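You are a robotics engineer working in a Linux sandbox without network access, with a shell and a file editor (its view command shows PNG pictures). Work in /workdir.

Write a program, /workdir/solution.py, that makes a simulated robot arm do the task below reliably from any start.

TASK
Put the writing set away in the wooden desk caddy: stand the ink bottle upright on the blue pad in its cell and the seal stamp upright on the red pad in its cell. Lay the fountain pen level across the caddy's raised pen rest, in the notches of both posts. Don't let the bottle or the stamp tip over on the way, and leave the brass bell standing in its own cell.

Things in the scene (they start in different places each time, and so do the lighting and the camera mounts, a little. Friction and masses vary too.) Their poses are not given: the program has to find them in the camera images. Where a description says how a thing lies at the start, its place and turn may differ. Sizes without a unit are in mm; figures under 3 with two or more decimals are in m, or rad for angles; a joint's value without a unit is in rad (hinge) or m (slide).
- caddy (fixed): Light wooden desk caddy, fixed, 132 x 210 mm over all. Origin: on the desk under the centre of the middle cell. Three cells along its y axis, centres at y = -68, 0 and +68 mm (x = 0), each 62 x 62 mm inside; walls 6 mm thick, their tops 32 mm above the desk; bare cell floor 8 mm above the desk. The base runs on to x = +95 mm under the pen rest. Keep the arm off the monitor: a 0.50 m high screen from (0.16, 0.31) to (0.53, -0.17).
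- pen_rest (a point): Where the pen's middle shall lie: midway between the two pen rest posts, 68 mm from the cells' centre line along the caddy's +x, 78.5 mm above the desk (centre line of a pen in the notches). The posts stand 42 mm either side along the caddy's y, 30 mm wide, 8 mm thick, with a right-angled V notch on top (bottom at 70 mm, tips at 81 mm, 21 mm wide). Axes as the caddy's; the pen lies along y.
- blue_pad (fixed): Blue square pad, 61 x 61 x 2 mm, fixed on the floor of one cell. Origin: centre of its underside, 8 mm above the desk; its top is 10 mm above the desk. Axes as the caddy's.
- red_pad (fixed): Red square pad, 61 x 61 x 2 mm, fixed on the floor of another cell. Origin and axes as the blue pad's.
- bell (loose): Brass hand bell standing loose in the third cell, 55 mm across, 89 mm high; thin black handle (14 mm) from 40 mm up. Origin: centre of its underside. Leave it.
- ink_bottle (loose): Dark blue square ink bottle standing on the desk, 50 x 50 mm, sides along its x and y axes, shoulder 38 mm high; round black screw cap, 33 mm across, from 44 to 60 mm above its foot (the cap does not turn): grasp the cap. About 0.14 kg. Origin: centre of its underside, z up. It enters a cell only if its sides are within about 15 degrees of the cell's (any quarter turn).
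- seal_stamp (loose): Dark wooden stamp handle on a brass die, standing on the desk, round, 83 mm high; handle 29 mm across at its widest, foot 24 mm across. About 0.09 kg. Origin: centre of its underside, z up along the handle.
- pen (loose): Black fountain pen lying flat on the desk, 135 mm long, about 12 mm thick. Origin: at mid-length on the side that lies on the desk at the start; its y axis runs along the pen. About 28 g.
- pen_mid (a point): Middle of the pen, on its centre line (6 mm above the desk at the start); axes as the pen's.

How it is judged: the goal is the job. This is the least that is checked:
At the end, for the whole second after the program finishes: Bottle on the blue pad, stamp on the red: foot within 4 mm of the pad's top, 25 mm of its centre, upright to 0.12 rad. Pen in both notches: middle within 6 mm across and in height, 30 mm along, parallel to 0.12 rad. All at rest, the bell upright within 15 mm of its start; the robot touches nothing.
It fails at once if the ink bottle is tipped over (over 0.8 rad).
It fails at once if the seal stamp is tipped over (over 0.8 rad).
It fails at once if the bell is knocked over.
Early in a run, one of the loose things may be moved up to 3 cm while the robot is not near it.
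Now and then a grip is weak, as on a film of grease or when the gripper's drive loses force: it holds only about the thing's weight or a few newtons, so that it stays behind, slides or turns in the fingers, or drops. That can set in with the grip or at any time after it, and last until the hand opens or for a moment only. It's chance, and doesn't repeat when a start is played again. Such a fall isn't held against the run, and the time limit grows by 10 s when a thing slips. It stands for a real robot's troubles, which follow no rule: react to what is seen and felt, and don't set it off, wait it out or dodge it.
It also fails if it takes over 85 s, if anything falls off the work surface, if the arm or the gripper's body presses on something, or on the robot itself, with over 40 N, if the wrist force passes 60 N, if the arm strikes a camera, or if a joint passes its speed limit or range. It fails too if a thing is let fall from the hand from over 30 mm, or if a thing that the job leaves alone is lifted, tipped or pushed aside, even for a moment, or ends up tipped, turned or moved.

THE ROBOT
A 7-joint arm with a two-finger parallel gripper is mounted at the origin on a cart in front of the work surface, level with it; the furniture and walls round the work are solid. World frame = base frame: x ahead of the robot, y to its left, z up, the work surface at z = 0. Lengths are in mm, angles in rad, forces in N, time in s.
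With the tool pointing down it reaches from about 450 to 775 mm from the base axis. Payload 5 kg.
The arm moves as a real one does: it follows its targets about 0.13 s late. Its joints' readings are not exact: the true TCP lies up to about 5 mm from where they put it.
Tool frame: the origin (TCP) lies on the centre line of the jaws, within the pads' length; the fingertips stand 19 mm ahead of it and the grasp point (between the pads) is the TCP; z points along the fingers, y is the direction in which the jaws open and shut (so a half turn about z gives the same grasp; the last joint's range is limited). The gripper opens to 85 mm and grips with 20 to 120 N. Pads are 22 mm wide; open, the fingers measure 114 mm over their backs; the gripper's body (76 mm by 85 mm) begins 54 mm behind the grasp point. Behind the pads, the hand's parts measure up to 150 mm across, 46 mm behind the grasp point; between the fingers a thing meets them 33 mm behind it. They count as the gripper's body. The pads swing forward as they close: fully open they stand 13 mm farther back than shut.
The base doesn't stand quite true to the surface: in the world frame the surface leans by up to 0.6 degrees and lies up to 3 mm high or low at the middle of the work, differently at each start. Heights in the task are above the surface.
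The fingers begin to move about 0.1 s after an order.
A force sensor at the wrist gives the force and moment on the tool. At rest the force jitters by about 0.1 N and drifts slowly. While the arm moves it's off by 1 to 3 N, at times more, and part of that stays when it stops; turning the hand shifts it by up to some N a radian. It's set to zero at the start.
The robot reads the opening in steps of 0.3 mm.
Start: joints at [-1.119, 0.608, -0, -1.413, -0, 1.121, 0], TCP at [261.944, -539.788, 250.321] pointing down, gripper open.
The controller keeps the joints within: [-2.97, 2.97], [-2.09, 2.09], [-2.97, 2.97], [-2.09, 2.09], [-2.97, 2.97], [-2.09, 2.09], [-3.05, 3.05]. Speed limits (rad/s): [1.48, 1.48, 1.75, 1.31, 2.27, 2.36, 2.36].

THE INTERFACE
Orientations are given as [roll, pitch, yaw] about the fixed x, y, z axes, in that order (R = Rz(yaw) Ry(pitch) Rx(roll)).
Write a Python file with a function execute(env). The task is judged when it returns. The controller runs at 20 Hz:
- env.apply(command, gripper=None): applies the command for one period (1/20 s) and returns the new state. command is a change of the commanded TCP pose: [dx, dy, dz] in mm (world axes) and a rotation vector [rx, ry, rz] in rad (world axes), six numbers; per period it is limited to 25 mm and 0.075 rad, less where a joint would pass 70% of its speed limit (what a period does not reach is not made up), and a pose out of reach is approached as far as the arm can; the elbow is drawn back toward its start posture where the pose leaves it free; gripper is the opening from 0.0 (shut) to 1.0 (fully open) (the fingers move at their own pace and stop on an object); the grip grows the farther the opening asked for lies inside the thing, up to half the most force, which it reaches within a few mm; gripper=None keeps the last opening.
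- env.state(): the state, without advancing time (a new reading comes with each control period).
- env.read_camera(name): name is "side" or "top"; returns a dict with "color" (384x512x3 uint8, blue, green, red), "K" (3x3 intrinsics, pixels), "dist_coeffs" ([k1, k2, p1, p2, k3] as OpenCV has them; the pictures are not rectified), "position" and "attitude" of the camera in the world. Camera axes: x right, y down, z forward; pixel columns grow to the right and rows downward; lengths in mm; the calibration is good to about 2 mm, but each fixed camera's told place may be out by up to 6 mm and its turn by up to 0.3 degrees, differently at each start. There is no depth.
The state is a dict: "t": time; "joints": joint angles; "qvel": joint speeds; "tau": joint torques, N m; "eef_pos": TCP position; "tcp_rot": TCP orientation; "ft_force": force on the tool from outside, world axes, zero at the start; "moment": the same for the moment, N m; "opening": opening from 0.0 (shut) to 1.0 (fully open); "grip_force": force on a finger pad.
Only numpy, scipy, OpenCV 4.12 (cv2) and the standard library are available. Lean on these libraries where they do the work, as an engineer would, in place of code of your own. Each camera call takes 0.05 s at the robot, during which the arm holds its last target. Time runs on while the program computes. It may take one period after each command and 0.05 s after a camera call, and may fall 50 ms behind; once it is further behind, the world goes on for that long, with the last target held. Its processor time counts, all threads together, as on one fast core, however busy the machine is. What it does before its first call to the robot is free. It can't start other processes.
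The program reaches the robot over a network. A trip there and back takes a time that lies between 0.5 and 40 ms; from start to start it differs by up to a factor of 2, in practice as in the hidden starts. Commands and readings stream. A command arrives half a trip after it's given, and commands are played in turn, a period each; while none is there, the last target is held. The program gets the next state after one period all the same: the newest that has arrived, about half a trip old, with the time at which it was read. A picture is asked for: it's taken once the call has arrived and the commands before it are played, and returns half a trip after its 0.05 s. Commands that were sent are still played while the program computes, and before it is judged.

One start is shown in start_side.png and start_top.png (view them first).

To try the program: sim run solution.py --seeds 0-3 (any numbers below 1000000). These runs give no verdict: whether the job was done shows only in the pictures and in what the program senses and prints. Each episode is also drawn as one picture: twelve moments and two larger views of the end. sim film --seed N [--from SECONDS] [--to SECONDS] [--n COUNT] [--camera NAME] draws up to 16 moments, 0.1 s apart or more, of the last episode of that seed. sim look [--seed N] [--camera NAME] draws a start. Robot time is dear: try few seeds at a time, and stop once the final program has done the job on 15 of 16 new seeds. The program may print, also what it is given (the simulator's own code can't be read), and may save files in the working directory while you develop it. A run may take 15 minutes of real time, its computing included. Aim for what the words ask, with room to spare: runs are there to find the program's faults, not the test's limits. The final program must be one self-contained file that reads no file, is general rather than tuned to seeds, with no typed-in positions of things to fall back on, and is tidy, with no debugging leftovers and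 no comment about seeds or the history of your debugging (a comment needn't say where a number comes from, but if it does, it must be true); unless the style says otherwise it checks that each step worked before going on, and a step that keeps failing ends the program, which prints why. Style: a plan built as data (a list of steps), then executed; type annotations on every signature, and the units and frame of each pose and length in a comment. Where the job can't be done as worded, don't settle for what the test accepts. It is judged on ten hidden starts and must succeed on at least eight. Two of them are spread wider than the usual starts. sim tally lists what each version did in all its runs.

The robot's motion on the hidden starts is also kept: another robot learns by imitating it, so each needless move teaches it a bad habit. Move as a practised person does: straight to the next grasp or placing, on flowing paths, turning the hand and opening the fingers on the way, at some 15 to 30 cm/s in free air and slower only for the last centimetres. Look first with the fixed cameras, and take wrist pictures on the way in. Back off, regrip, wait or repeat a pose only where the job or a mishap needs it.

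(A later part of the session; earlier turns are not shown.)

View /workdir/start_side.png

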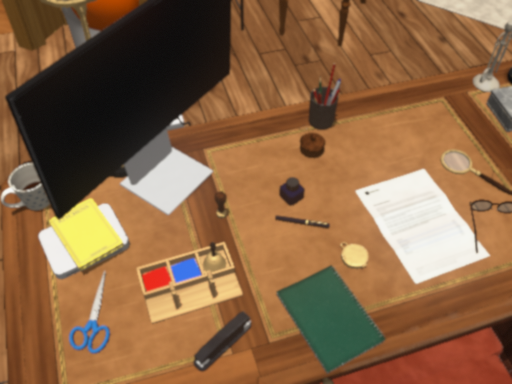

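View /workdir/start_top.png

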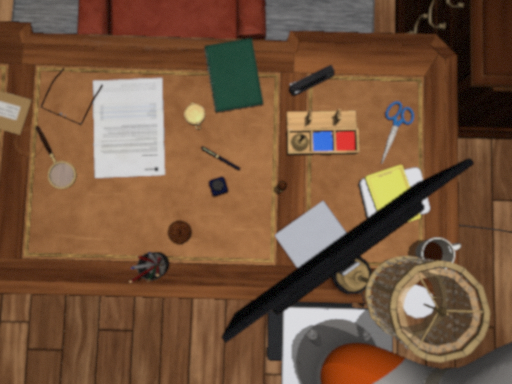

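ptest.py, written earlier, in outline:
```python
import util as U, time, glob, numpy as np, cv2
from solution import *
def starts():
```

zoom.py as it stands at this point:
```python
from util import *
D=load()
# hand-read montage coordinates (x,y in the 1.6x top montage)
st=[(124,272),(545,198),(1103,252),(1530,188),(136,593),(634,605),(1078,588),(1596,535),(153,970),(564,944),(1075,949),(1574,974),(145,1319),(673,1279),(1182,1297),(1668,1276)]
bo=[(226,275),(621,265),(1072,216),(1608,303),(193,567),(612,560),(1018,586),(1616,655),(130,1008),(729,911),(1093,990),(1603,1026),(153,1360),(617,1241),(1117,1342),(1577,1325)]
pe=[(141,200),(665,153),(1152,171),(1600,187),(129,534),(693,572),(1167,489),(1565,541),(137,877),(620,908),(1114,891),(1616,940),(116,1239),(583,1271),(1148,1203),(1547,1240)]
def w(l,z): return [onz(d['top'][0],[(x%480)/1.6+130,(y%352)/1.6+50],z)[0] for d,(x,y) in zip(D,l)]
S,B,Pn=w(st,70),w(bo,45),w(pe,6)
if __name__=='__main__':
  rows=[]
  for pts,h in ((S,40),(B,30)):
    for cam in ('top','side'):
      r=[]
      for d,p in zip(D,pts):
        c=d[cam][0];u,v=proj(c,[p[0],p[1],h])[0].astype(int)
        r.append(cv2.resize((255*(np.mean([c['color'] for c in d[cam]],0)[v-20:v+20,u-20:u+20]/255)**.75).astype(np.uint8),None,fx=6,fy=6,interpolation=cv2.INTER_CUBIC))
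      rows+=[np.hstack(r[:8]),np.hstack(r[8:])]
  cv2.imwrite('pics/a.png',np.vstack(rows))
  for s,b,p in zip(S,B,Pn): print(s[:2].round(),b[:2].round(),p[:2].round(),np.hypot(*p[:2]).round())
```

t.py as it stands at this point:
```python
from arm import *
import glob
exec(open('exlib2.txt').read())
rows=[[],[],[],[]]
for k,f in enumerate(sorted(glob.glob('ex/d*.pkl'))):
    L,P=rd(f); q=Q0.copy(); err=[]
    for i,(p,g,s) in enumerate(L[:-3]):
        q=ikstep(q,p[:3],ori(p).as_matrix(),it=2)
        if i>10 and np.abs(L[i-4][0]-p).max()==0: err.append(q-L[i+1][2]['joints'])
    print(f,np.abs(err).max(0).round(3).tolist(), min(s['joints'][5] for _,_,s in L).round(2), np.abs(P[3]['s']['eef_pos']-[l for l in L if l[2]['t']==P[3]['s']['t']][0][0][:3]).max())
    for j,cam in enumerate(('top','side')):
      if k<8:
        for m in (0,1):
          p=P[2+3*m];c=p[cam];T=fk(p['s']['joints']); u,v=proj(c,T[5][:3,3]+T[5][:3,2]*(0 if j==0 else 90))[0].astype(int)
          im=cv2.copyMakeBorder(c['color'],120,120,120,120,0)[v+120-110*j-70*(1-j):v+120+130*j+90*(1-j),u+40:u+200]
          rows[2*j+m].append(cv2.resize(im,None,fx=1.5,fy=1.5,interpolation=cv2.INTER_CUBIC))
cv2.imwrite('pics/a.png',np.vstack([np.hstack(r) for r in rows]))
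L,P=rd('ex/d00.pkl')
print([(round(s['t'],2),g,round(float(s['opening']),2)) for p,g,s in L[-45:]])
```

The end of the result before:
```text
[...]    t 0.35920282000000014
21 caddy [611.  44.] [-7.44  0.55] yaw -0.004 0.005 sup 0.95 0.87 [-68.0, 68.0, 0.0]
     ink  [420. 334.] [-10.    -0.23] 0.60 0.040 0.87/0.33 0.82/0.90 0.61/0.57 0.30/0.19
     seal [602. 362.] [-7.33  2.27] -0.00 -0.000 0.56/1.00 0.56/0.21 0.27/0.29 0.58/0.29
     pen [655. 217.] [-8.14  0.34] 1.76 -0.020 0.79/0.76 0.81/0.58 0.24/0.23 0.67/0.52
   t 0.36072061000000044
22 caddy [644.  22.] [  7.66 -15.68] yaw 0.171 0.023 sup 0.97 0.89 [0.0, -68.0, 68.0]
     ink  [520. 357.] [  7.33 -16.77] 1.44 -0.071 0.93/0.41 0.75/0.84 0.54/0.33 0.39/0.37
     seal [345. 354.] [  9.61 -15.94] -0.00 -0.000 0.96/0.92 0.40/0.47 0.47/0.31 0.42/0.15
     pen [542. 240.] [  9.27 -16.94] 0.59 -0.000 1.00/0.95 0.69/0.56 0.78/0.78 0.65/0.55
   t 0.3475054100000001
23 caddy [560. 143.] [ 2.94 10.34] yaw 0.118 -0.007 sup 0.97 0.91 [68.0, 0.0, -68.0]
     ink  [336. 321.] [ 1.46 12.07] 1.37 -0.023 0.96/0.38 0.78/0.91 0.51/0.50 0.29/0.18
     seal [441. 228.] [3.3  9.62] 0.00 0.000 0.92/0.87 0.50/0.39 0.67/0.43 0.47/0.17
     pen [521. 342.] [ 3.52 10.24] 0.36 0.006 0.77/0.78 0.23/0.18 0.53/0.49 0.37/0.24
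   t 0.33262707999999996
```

```bash
cd /workdir; cat > t.py <<'E'
from ptest import *
from zoom import S,B,Pn
D=starts(); rows=[]
for kind,W in ((BOTTLE,B),(STAMP,S),(PEN,Pn)):
  r=[[],[]]
  for k in (0,2,6,7,11,12,14,15):
    V=[View.of(c,D[k][c]) for c in ('top','side')]
    a=look_near(V[0],kind,W[k]*[1,1,0],list(np.arange(0,max(.1,kind.symmetry),.2)),NO_BALLS,9)
    b=look_near(V[1],kind,a.point,[a.yaw],NO_BALLS,21)
    for i,s in enumerate((a,b)): r[i].append(cv2.resize(crop(V[i],kind.parts,s,*((32,4) if kind is PEN else (19,6))),(240,240)))
  rows+=[np.hstack(x) for x in r]
rows.append(np.hstack([cv2.resize(D[18]['top']['color'][120:270,130:370],(960,600),interpolation=cv2.INTER_CUBIC),cv2.resize(D[18]['side']['color'][110:260,160:400],(960,600),interpolation=cv2.INTER_CUBIC)]))
cv2.imwrite('pics/a.png',np.vstack(rows))
E
python3 t.py
```

View /workdir/pics/a.png

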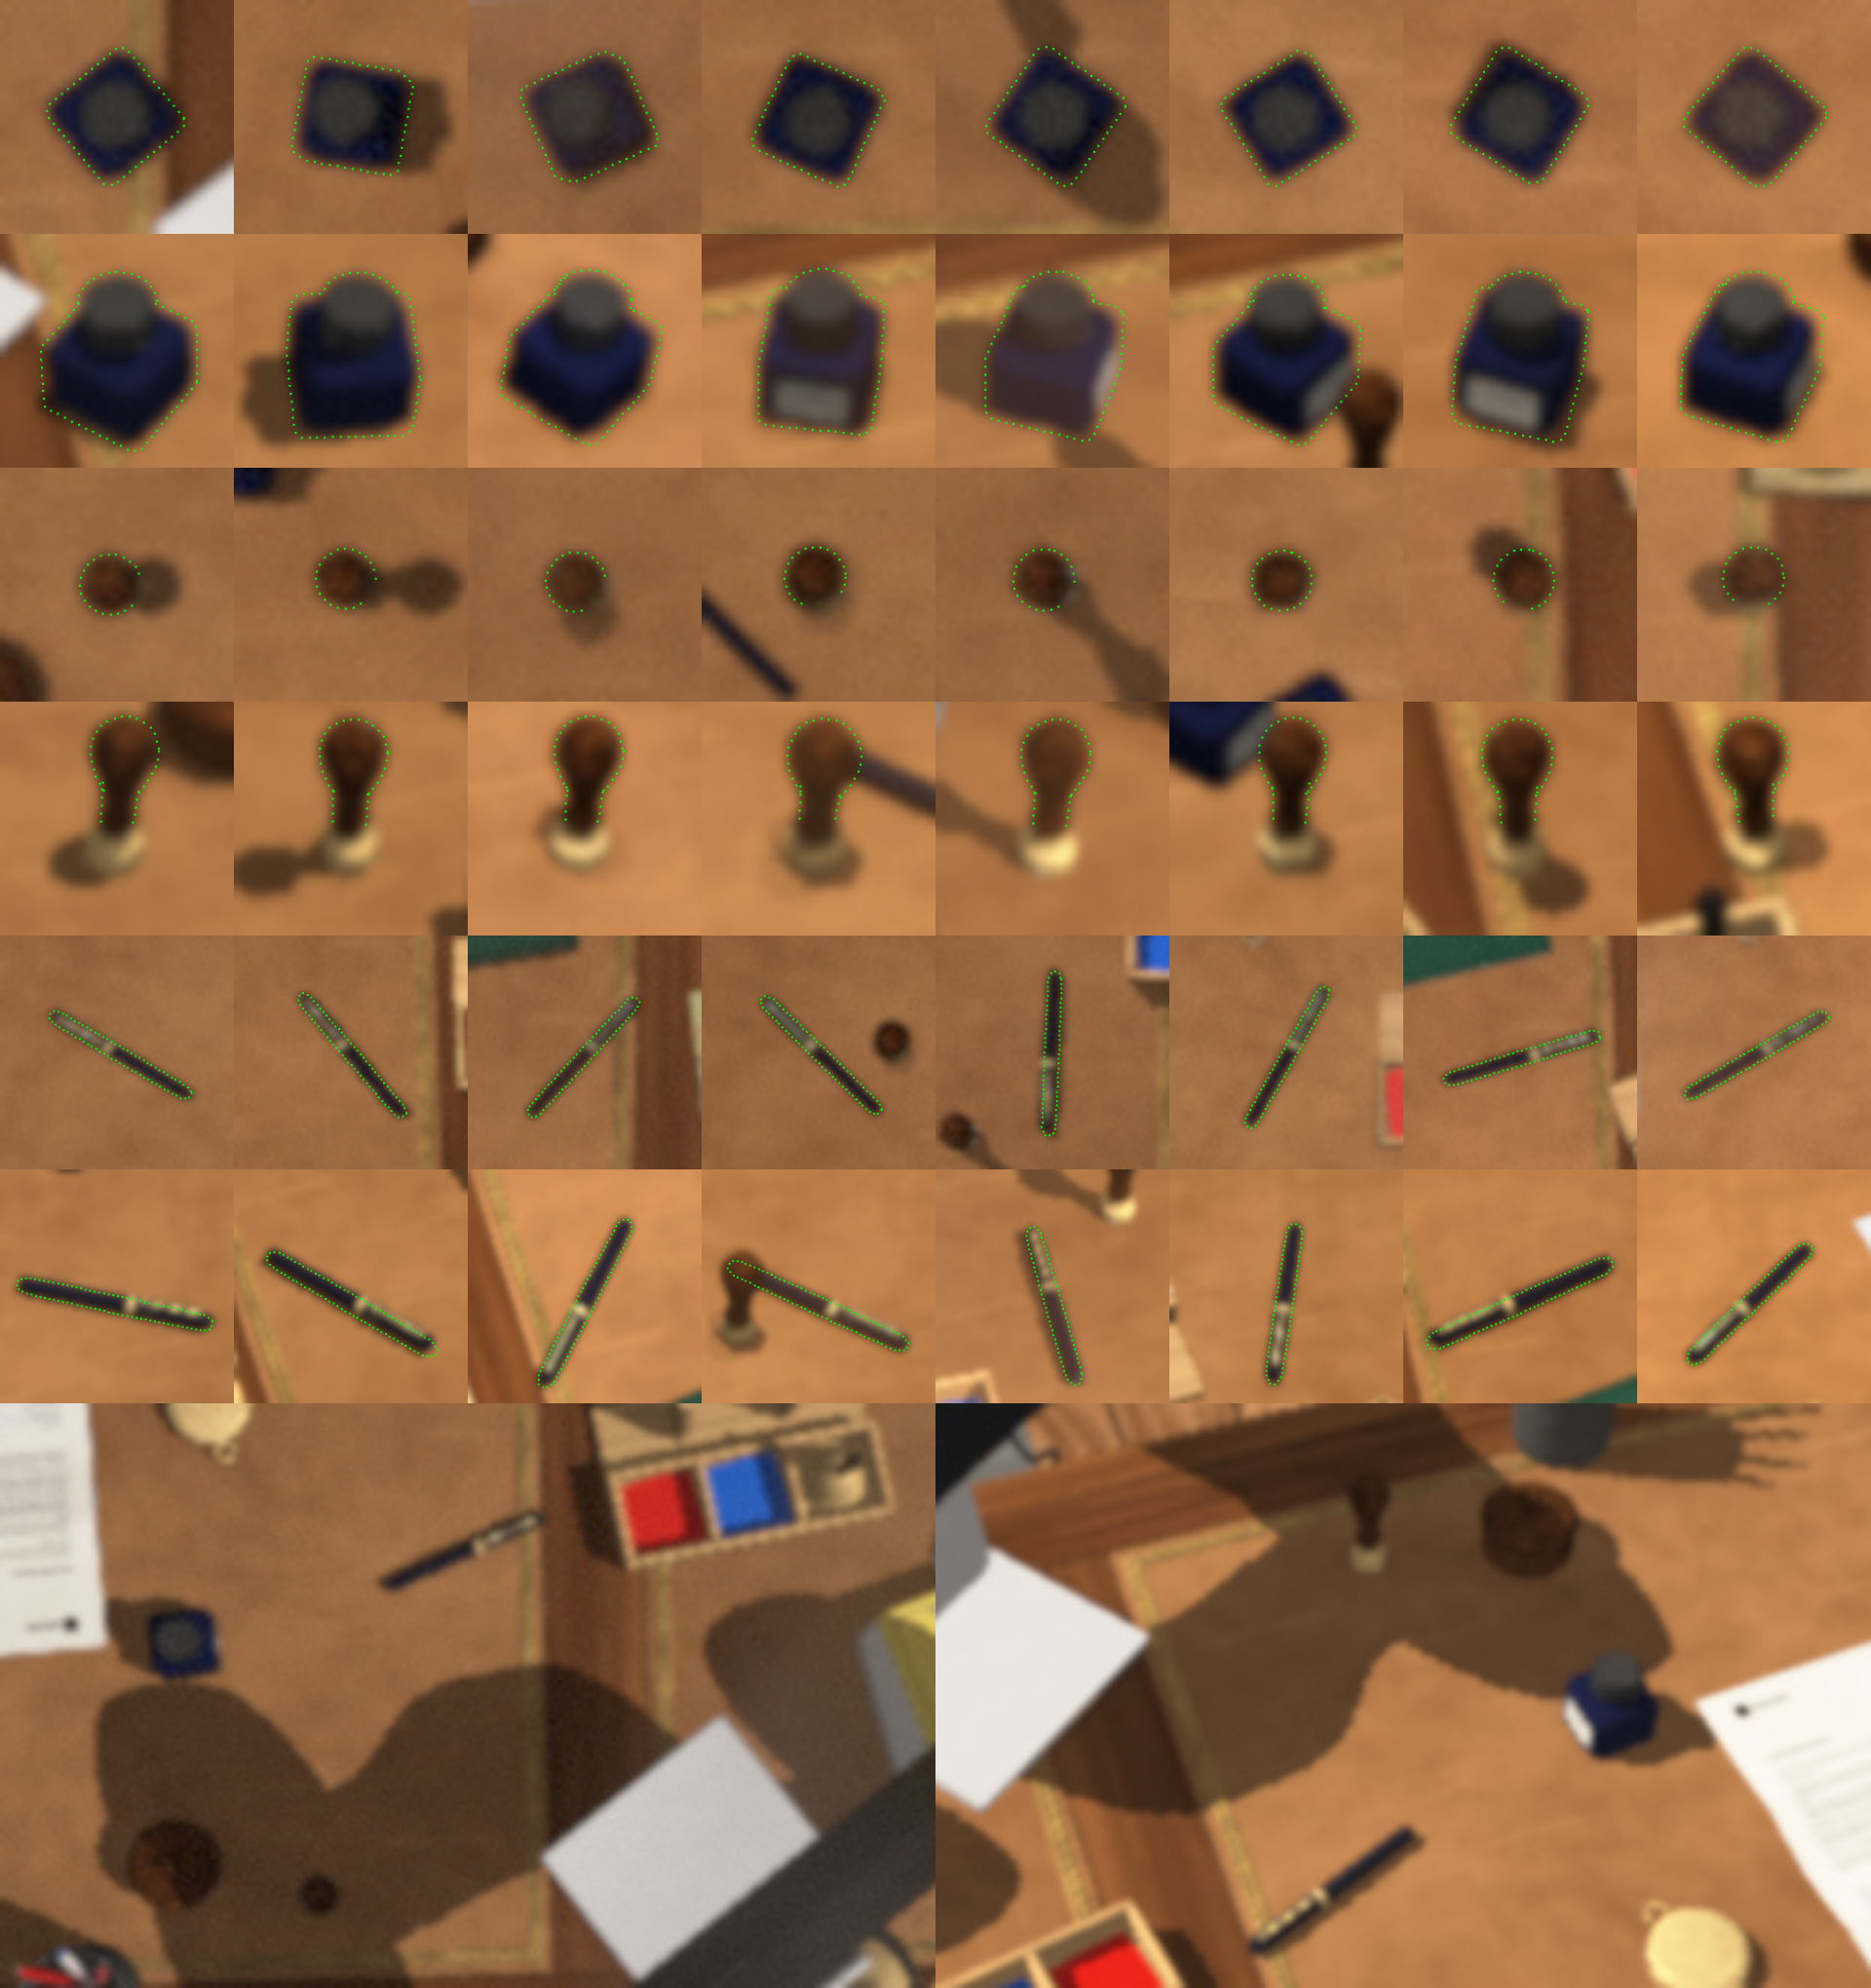

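```bash
cd /workdir; cat > t.py <<'E'
from ptest import *
from zoom import S,B,Pn
import itertools
D=starts()[:16]; VV=[[View.of(c,d[c]) for c in ('top','side')] for d in D]
init=[]
for V,b in zip(VV,B):
    a=look_near(V[0],BOTTLE,b*[1,1,0],list(np.arange(0,1.57,.2)),NO_BALLS,9); init.append((a,look_near(V[1],BOTTLE,a.point,[a.yaw],NO_BALLS,21)))
def ev(x,tint=INK):
    r,h,t,c,zc=x
    parts=[Part(np.vstack([block(25,r,(0,h)),block(t,r,(38,))]),tint),Part(rings([(44,c),(zc,c)]),tint)]
    o=[]
    for V,s in zip(VV,init):
        f=[fit_outline(v,parts,a.point,turn('z',s[0].yaw),NO_BALLS,True) for v,a in zip(V,s)]
        o.append([f[0].support,f[1].support,f[1].yaw-f[0].yaw])
    o=np.array(o);return o[:,0].mean(),o[:,1].mean(),o[:,2].std()
for x in [(3,35,22,16.5,59),(2,35,22,16.5,59),(4,35,22,16.5,59),(5,35,22,16.5,59),(3,31,20,16.5,59),(4,31,20,16.5,59),(4,27,20,16.5,59),(4,31,18,16.5,59),(4,33,20,16.5,59),(4,31,20,16.5,60),(4,31,20,16.5,58),(4,31,20,15.5,59)]: print(x,np.round(ev(x),3).tolist())
for t in [(1,0,-1),(.7,0,-1),(1.6,0,-1),(1.5,-.5,-.7),(0,0,-1)]: print(t,np.round(ev((4,31,20,16.5,59),t),3).tolist())
E
python3 t.py
cat > dome.py <<'E'
from ptest import *
import pickle,sys
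ORANGE=(-1.6,0,1.)
H=np.array([0,12,25,38,50,60,67.])
def verts(x):
    al,y0,z0=x[:3]; T=x[3:].reshape(-1,5)
    a=np.linspace(0,2*np.pi,32,endpoint=False)
    P=np.concatenate([np.c_[np.cos(a)*(w+e*np.sin(a)),c+b*np.sin(a),a*0-h] for h,c,w,b,e in T])
    return P@turn('x',al).T+[0,y0,z0]
x=np.r_[.55,15,-18,np.c_[H,H*0,62*np.sqrt(1-(H/69)**2),58*np.sqrt(1-(H/69)**2),H*0].ravel()]
x0=x.copy()
obs=[]
for k,f in enumerate(sorted(glob.glob('ex/d*.pkl'))+['ex/e1.pkl']):
    for p in U.rd(f)[1][1:]:
        for ci,c in enumerate(('top','side')): obs.append((k,ci,View.of(c,p[c]),p['s']['joints']))
NS=k+1
L5=np.array([[0,0,20,70],[0,0,50,66],[0,-30,90,48],[0,-55,130,38],[0,-66,170,36],[0,-66,215,40]],float)
E=np.zeros((NS,19)); sig=np.r_[[3]*3,[.0022]*3,[3]*3,[.0022]*3,[.002]*7]
def skew(v): return np.cross(np.eye(3),v[...,None,:]).swapaxes(-1,-2)*-1
for it,reach in enumerate([10,10,8,6,5,4,3,3,2,2,2,2,2,2]):
    V0=verts(x); dV=np.array([(verts(x+e*1e-3)-V0)*1e3 for e in np.eye(len(x))])
    n=len(x)+19*NS; A=np.zeros((n,n)); b=np.zeros(n); res=[]; ims=[]
    for k,ci,v,q in obs:
        O,Rr=link_frames(q); ax=joint_axes(Rr)
        def Hm(P):
            M=np.zeros((len(P),3,19))
            for j in range(3):
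                M[:,j,6*ci+j]=1; M[:,:,6*ci+3+j]=np.cross(np.eye(3)[j],P-v.centre)
            for j in range(6): M[:,:,12+j]=np.cross(ax[j],P-O[j])
            return M
        sh=Hm((O[5]+Rr[5]@[0,25,-40])[None])[0]@E[k]
        P,N,T=outline(v,[Part(V0,ORANGE,12)],O[5]+sh,Rr[5]); m=v.shows(P,placed(L5,O[4]+sh,Rr[4]));P,N,T=P[m],N[m],T[m]
        if len(P)<10: continue
        px=v.project(P); off,fall=edge_offsets(v,px,N,T,reach)
        G=np.stack([((v.project(P+e)-px)*N).sum(1) for e in np.eye(3)],1)
        loc=(P-O[5]-sh)@Rr[5]; d=norm(loc[:,None]-V0); idx=np.argsort(d,1)[:,:2]; dd=np.take_along_axis(d,idx,1); wv=dd[:,::-1]/dd.sum(1,keepdims=True)
        J=np.zeros((len(P),n)); J[:,:len(x)]=np.einsum('ni,pnki,nk->np',G@Rr[5],dV[:,idx],wv); J[:,len(x)+19*k:len(x)+19*k+19]=np.einsum('ni,nip->np',G,Hm(P))
        w=np.clip((fall-5)/15,0,1)/(1+(off/(reach/3))**2)**2/.8**2
        A+=J.T@(w[:,None]*J); b+=J.T@(w*off); res.append(off[fall>15])
        if it==13:
            o=np.round(v.project(O[5]+Rr[5]@[0,25,-40])-48); im=cv2.resize(cv2.getRectSubPix(v.image,(97,97),tuple(map(float,o+48))).clip(0,255).astype(np.uint8),None,fx=2,fy=2)
            for p,f in zip(px,off): cv2.circle(im,tuple(((p-o+.5)*2).astype(int)),1,(0,255,0) if abs(f)<.7 else (255,0,0),-1)
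            ims.append(im)
    ps=np.r_[.3,30,30,np.tile([8,15,20,20,8],len(H))]; ps[3]=ps[4]=.01
    pr=np.r_[ps,np.tile(sig,NS)]; A+=np.diag(1/pr**2); b-=np.r_[x-x0,E.ravel()]/pr**2
    A[:len(x),:len(x)]+=np.diag(np.r_[100,[.1]*(len(x)-1)])
    s=np.linalg.solve(A,b); x=x+s[:len(x)]; E+=s[len(x):].reshape(NS,19)
    r=np.concatenate(res); print(it,np.median(np.abs(r)).round(3),np.mean(np.abs(r)<.7).round(3))
print(x[:3]);print(x[3:].reshape(-1,5)); print(E[:,[0,1,2,6,7,8]]); print(E[:,[3,4,5,9,10,11]]*1e3);print(E[:,12:]*1e3)
np.save('dome.npy',x)
cv2.imwrite('pics/a.png',np.vstack([np.hstack(ims[i:i+10]) for i in range(0,120,20)]))
E
python3 dome.py
```

View /workdir/pics/a.png

```text
(3, 35, 22, 16.5, 59) [0.823, 0.822, 0.061]
(2, 35, 22, 16.5, 59) [0.823, 0.783, 0.064]
(4, 35, 22, 16.5, 59) [0.848, 0.861, 0.05]
(5, 35, 22, 16.5, 59) [0.905, 0.896, 0.047]
(3, 31, 20, 16.5, 59) [0.835, 0.849, 0.049]
(4, 31, 20, 16.5, 59) [0.855, 0.894, 0.05]
(4, 27, 20, 16.5, 59) [0.855, 0.839, 0.048]
(4, 31, 18, 16.5, 59) [0.855, 0.888, 0.051]
(4, 33, 20, 16.5, 59) [0.853, 0.906, 0.046]
(4, 31, 20, 16.5, 60) [0.855, 0.827, 0.046]
(4, 31, 20, 16.5, 58) [0.855, 0.903, 0.049]
(4, 31, 20, 15.5, 59) [0.855, 0.894, 0.048]
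(1, 0, -1) [0.884, 0.889, 0.05]
(0.7, 0, -1) [0.895, 0.89, 0.048]
(1.6, 0, -1) [0.82, 0.89, 0.049]
(1.5, -0.5, -0.7) [0.85, 0.899, 0.049]
(0, 0, -1) [0.921, 0.864, 0.049]
0 3.791 0.086
1 0.897 0.429
2 0.563 0.571
3 0.481 0.63
4 0.442 0.663
5 0.421 0.676
6 0.4 0.694
7 0.392 0.697
8 0.367 0.725
9 0.355 0.73
10 0.349 0.735
11 0.343 0.737
12 0.335 0.738
13 0.34 0.738
[  0.71   8.39 -10.93]
[[ -0.     0.    64.33  69.58 -13.94]
 [ 13.53  -7.29  57.51  66.01   3.21]
 [ 30.13 -10.01  57.62  58.07   2.62]
 [ 52.17 -12.75  48.99  42.35   7.21]
 [ 62.04 -11.87  42.42  29.87   4.08]
 [ 68.4  -12.41  32.03  21.     2.21]
 [ 73.83 -12.96  15.11   8.98   0.4 ]]
[[ 0.86  1.94 -1.99  0.45  0.62  1.71]
 [-1.38 -2.36 -2.08 -0.37 -2.28 -1.76]
 [-0.4  -2.65  1.33  0.18 -1.88 -3.17]
 [ 2.35  0.91  3.6  -2.42 -0.63 -0.75]
 [-0.81 -2.71 -0.06 -2.92 -1.49  0.67]
 [ 0.76 -3.41  3.19  1.22 -3.5   1.42]
 [-2.3   3.51 -3.28 -1.95 -3.03 -3.04]
 [-2.36 -1.24 -0.65  2.98  2.95  2.61]
 [ 2.96 -0.81  1.44 -0.36  0.98 -0.32]]
[[ 1.95 -0.1  -3.17  1.56  0.57 -0.19]
 [-2.42  1.46 -0.87 -1.37 -1.18  1.7 ]
 [-2.16  0.99 -2.32 -1.78 -1.76  1.13]
 [ 1.   -0.93 -0.89 -1.27  0.63  1.43]
 [-0.78  0.89 -0.49  0.88  2.37  0.3 ]
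 [ 0.44  0.97 -1.38  0.57  1.78  1.47]
 [ 1.77  1.56 -0.64 -2.81 -1.12  1.98]
 [-1.52  1.9  -0.21  1.08  0.25 -2.32]
 [-0.17 -0.87 -0.39 -0.06  0.45 -0.69]]
[[-1.92  0.33 -0.9   1.42  0.15  0.29  0.  ]
 [-0.88  1.63 -1.02 -1.09 -0.38  0.38  0.  ]
 [-2.48  1.01 -1.71 -1.25  0.48  0.74  0.  ]
 [ 0.04  0.15 -0.09  0.21 -0.1   0.58  0.  ]
 [-1.4   0.58 -0.47  0.42  0.97  0.67  0.  ]
 [-2.6  -0.41 -0.51 -0.52  1.53  0.15  0.  ]
 [ 0.2   1.88 -0.26 -1.03 -0.84  0.13  0.  ]
 [-0.35  0.27 -0.58 -0.75  0.36  0.56  0.  ]
 [-0.81  0.9  -1.17  0.18  0.22  0.68  0.  ]]
```

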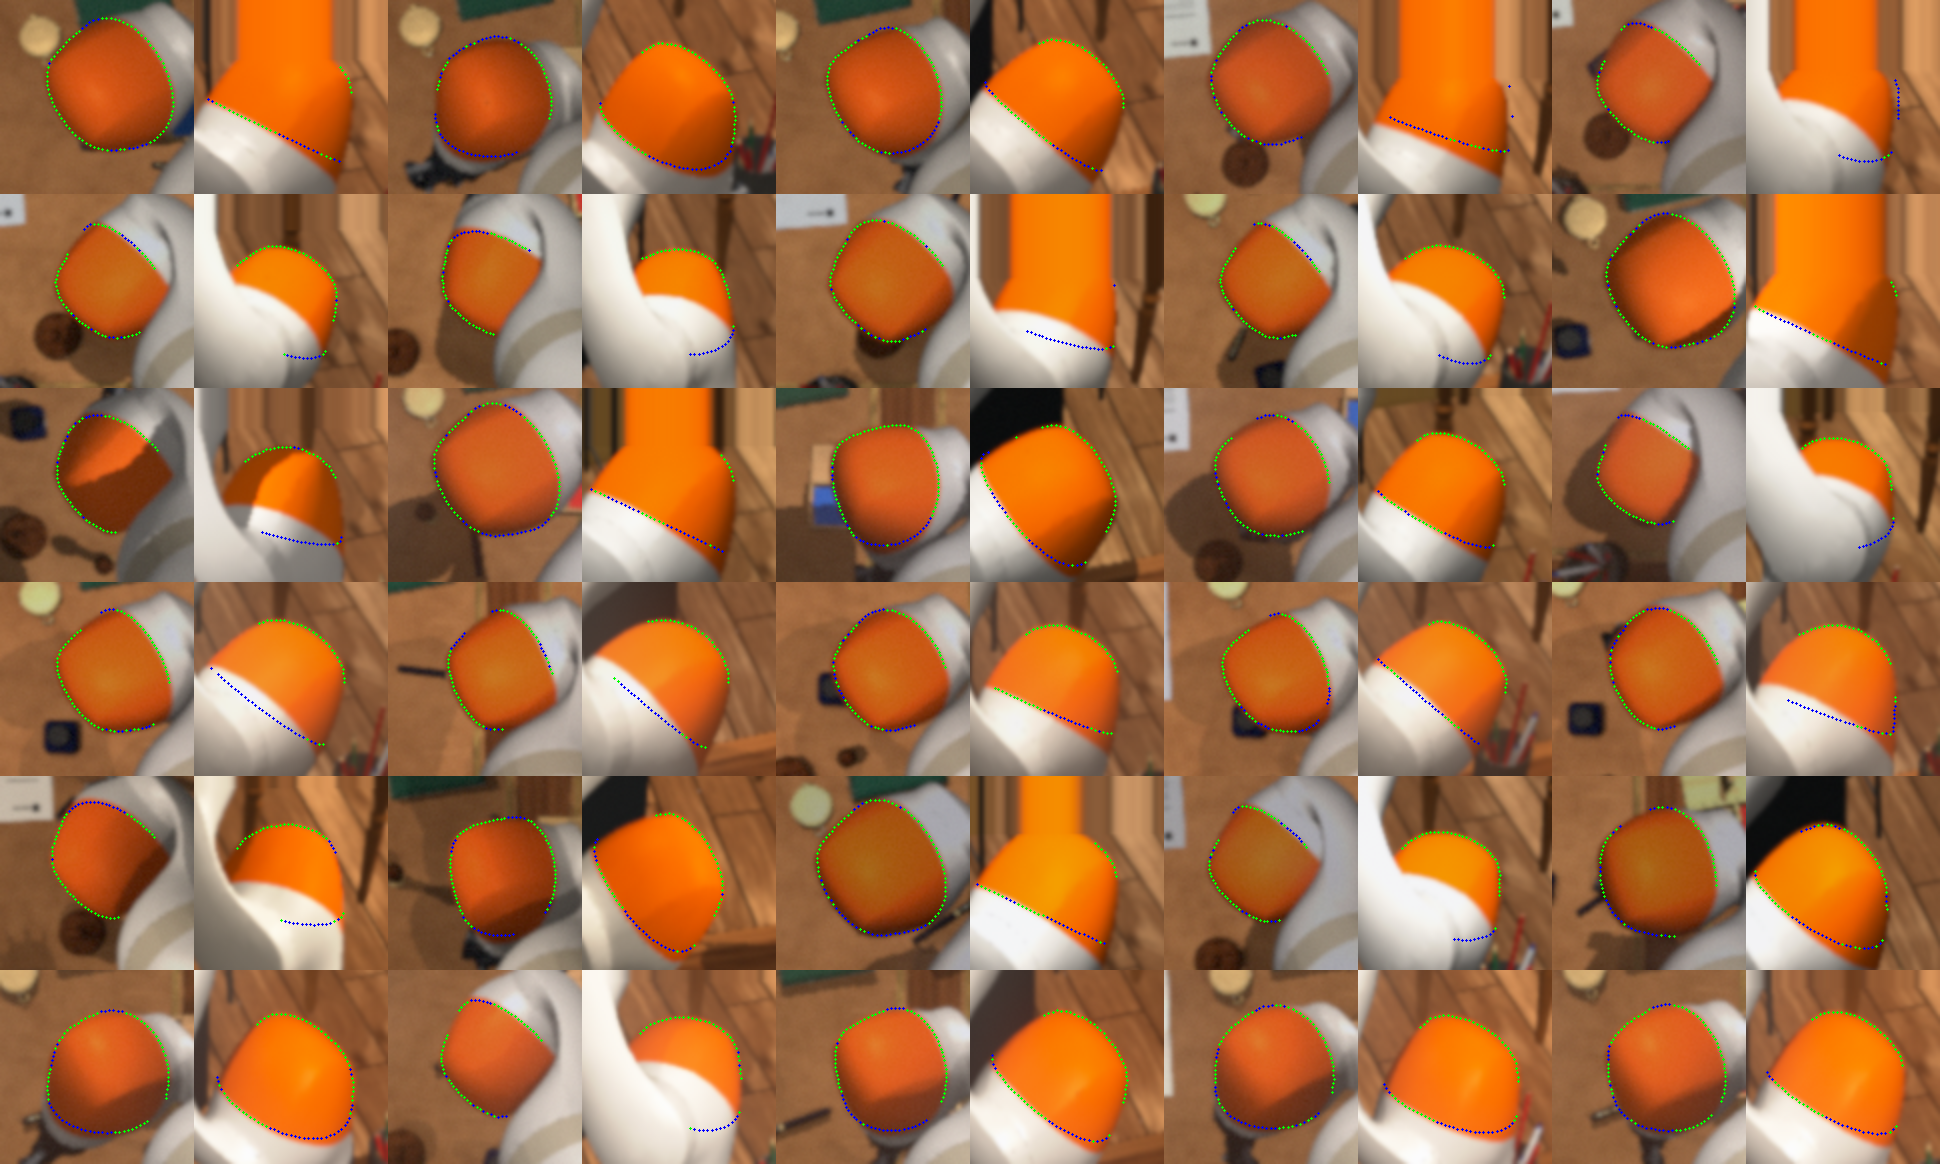

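```bash
cd /workdir; python3 - <<'E'
s=open('dome.py').read()
a=s.index("H=np.array"); b=s.index("obs=[]")
s=s[:a]+'''H=np.array([0,13,30,45,58,67,73.])
def verts(x):
    al,y0,z0=x[:3]; T=x[3:].reshape(-1,8)
    a=np.linspace(0,2*np.pi,32,endpoint=False); S,C=np.sin(a),np.cos(a)
    P=np.concatenate([np.c_[C*(w+e*S+f*S*S),c+b*S,-(h+h1*S+h2*S*S)] for h,h1,h2,c,b,w,e,f in T])
    return P@turn('x',al).T+[0,y0,z0]
x=np.r_[.71,8,-11,np.c_[H,H*0,H*0,[-2,-7,-10,-12,-12,-12,-13],[68,66,58,48,34,21,9],[62,60,57,52,44,32,15],H*0,H*0].ravel()]
x0=x.copy()
'''+s[b:]
s=s.replace("ps=np.r_[.3,30,30,np.tile([8,15,20,20,8],len(H))]; ps[3]=ps[4]=.01","ps=np.r_[[1e-3]*3,np.tile([1,1,1,6,6,6,3,3],len(H))]; ps[3:11]=10")
s=s.replace("reshape(-1,5)","reshape(-1,8)")
s=s.replace("m=v.shows(P,placed(L5,O[4]+sh,Rr[4]))","m=v.shows(P,np.vstack([placed(L5,O[4]+sh,Rr[4]),placed(L6,O[5]+sh,Rr[5])]))")
s=s.replace("E=np.zeros((NS","L6=np.array([[0,0,0,58],[0,0,50,50],[0,-35,0,52],[0,0,-25,54.]])\nE=np.zeros((NS")
s=s.replace("[10,10,8,6,5,4,3,3,2,2,2,2,2,2]","[8,8,6,6,5,5,4,4,3,3,3,3,2.5,2.5,2,2,2,2]").replace("it==13","it==17")
open('dome.py','w').write(s)
E
python3 dome.py
```

View /workdir/pics/a.png

```text
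0 1.831 0.197
1 0.422 0.69
2 0.265 0.857
3 0.237 0.875
4 0.229 0.892
5 0.226 0.891
6 0.224 0.895
7 0.222 0.895
8 0.222 0.896
9 0.219 0.898
10 0.215 0.902
11 0.214 0.905
12 0.214 0.906
13 0.214 0.906
14 0.21 0.906
15 0.211 0.905
16 0.211 0.903
17 0.212 0.903
[  0.71   8.   -11.  ]
[[-15.43 -13.71   3.99   5.09  75.91  63.08  -9.3    5.61]
 [ 13.51  -0.37   0.66  -4.15  62.28  61.52  -4.32   0.55]
 [ 29.99  -0.51  -0.38  -8.03  56.63  56.93   0.44   3.59]
 [ 45.08  -0.59  -0.87  -8.99  45.69  51.34   1.03   9.95]
 [ 59.23  -0.32  -0.38 -10.36  32.61  44.57   2.14   8.7 ]
 [ 67.1    0.12   1.05 -12.36  21.97  36.15   2.38  -1.07]
 [ 73.48  -0.02   1.04 -12.65   8.61  19.17   0.87  -0.36]]
[[ 1.44  2.3  -3.34 -0.4   0.72  1.51]
 [-1.29 -1.38 -2.32  0.95 -3.07 -0.79]
 [-0.21 -2.95  0.81  0.15 -2.07 -2.8 ]
 [ 2.73  1.65  3.02 -2.55  0.1  -0.37]
 [-0.46 -1.57 -0.73 -2.04 -1.18  2.1 ]
 [ 1.27 -2.03  1.92  3.36 -3.    4.26]
 [-1.9   5.   -4.58 -1.07 -4.03 -1.06]
 [-1.99 -1.01 -0.57  3.16  2.47  2.57]
 [ 3.35 -0.29  2.29  1.34  0.2  -0.06]]
[[ 2.66  0.05 -3.04  0.93  0.55 -0.7 ]
 [-2.9   1.46  0.1  -1.51 -1.05  1.42]
 [-2.59  0.84  0.29 -2.9  -2.29  0.61]
 [ 1.94 -0.98 -0.96 -2.98  1.21  0.03]
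 [-0.89  1.45 -1.13  0.13  2.1   0.25]
 [ 0.18  1.1  -1.79 -1.33  1.17  1.26]
 [ 1.63  2.07  0.68 -3.51 -0.87  0.3 ]
 [-0.99  1.91  0.72  0.63  0.98 -3.18]
 [-0.28 -1.03 -0.08  1.05  0.06 -0.22]]
[[-2.14  0.78 -0.98  1.62  0.27 -0.06  0.  ]
 [-0.63  2.23 -1.31 -1.27 -0.88  0.36  0.  ]
 [-0.94  1.14 -1.58 -1.21 -0.61  0.53  0.  ]
 [-0.66  0.86 -1.18 -0.8  -0.01  0.21  0.  ]
 [-1.63  1.19 -1.29  0.05 -0.12  0.5   0.  ]
 [-2.69 -0.3  -1.32 -0.81  2.25  0.22  0.  ]
 [-0.48  3.03 -1.49 -1.75 -0.96  0.93  0.  ]
 [-0.58  1.23 -0.3  -1.01  0.53  0.28  0.  ]
 [-0.58  0.35 -0.4  -0.13  0.7   0.1   0.  ]]
```

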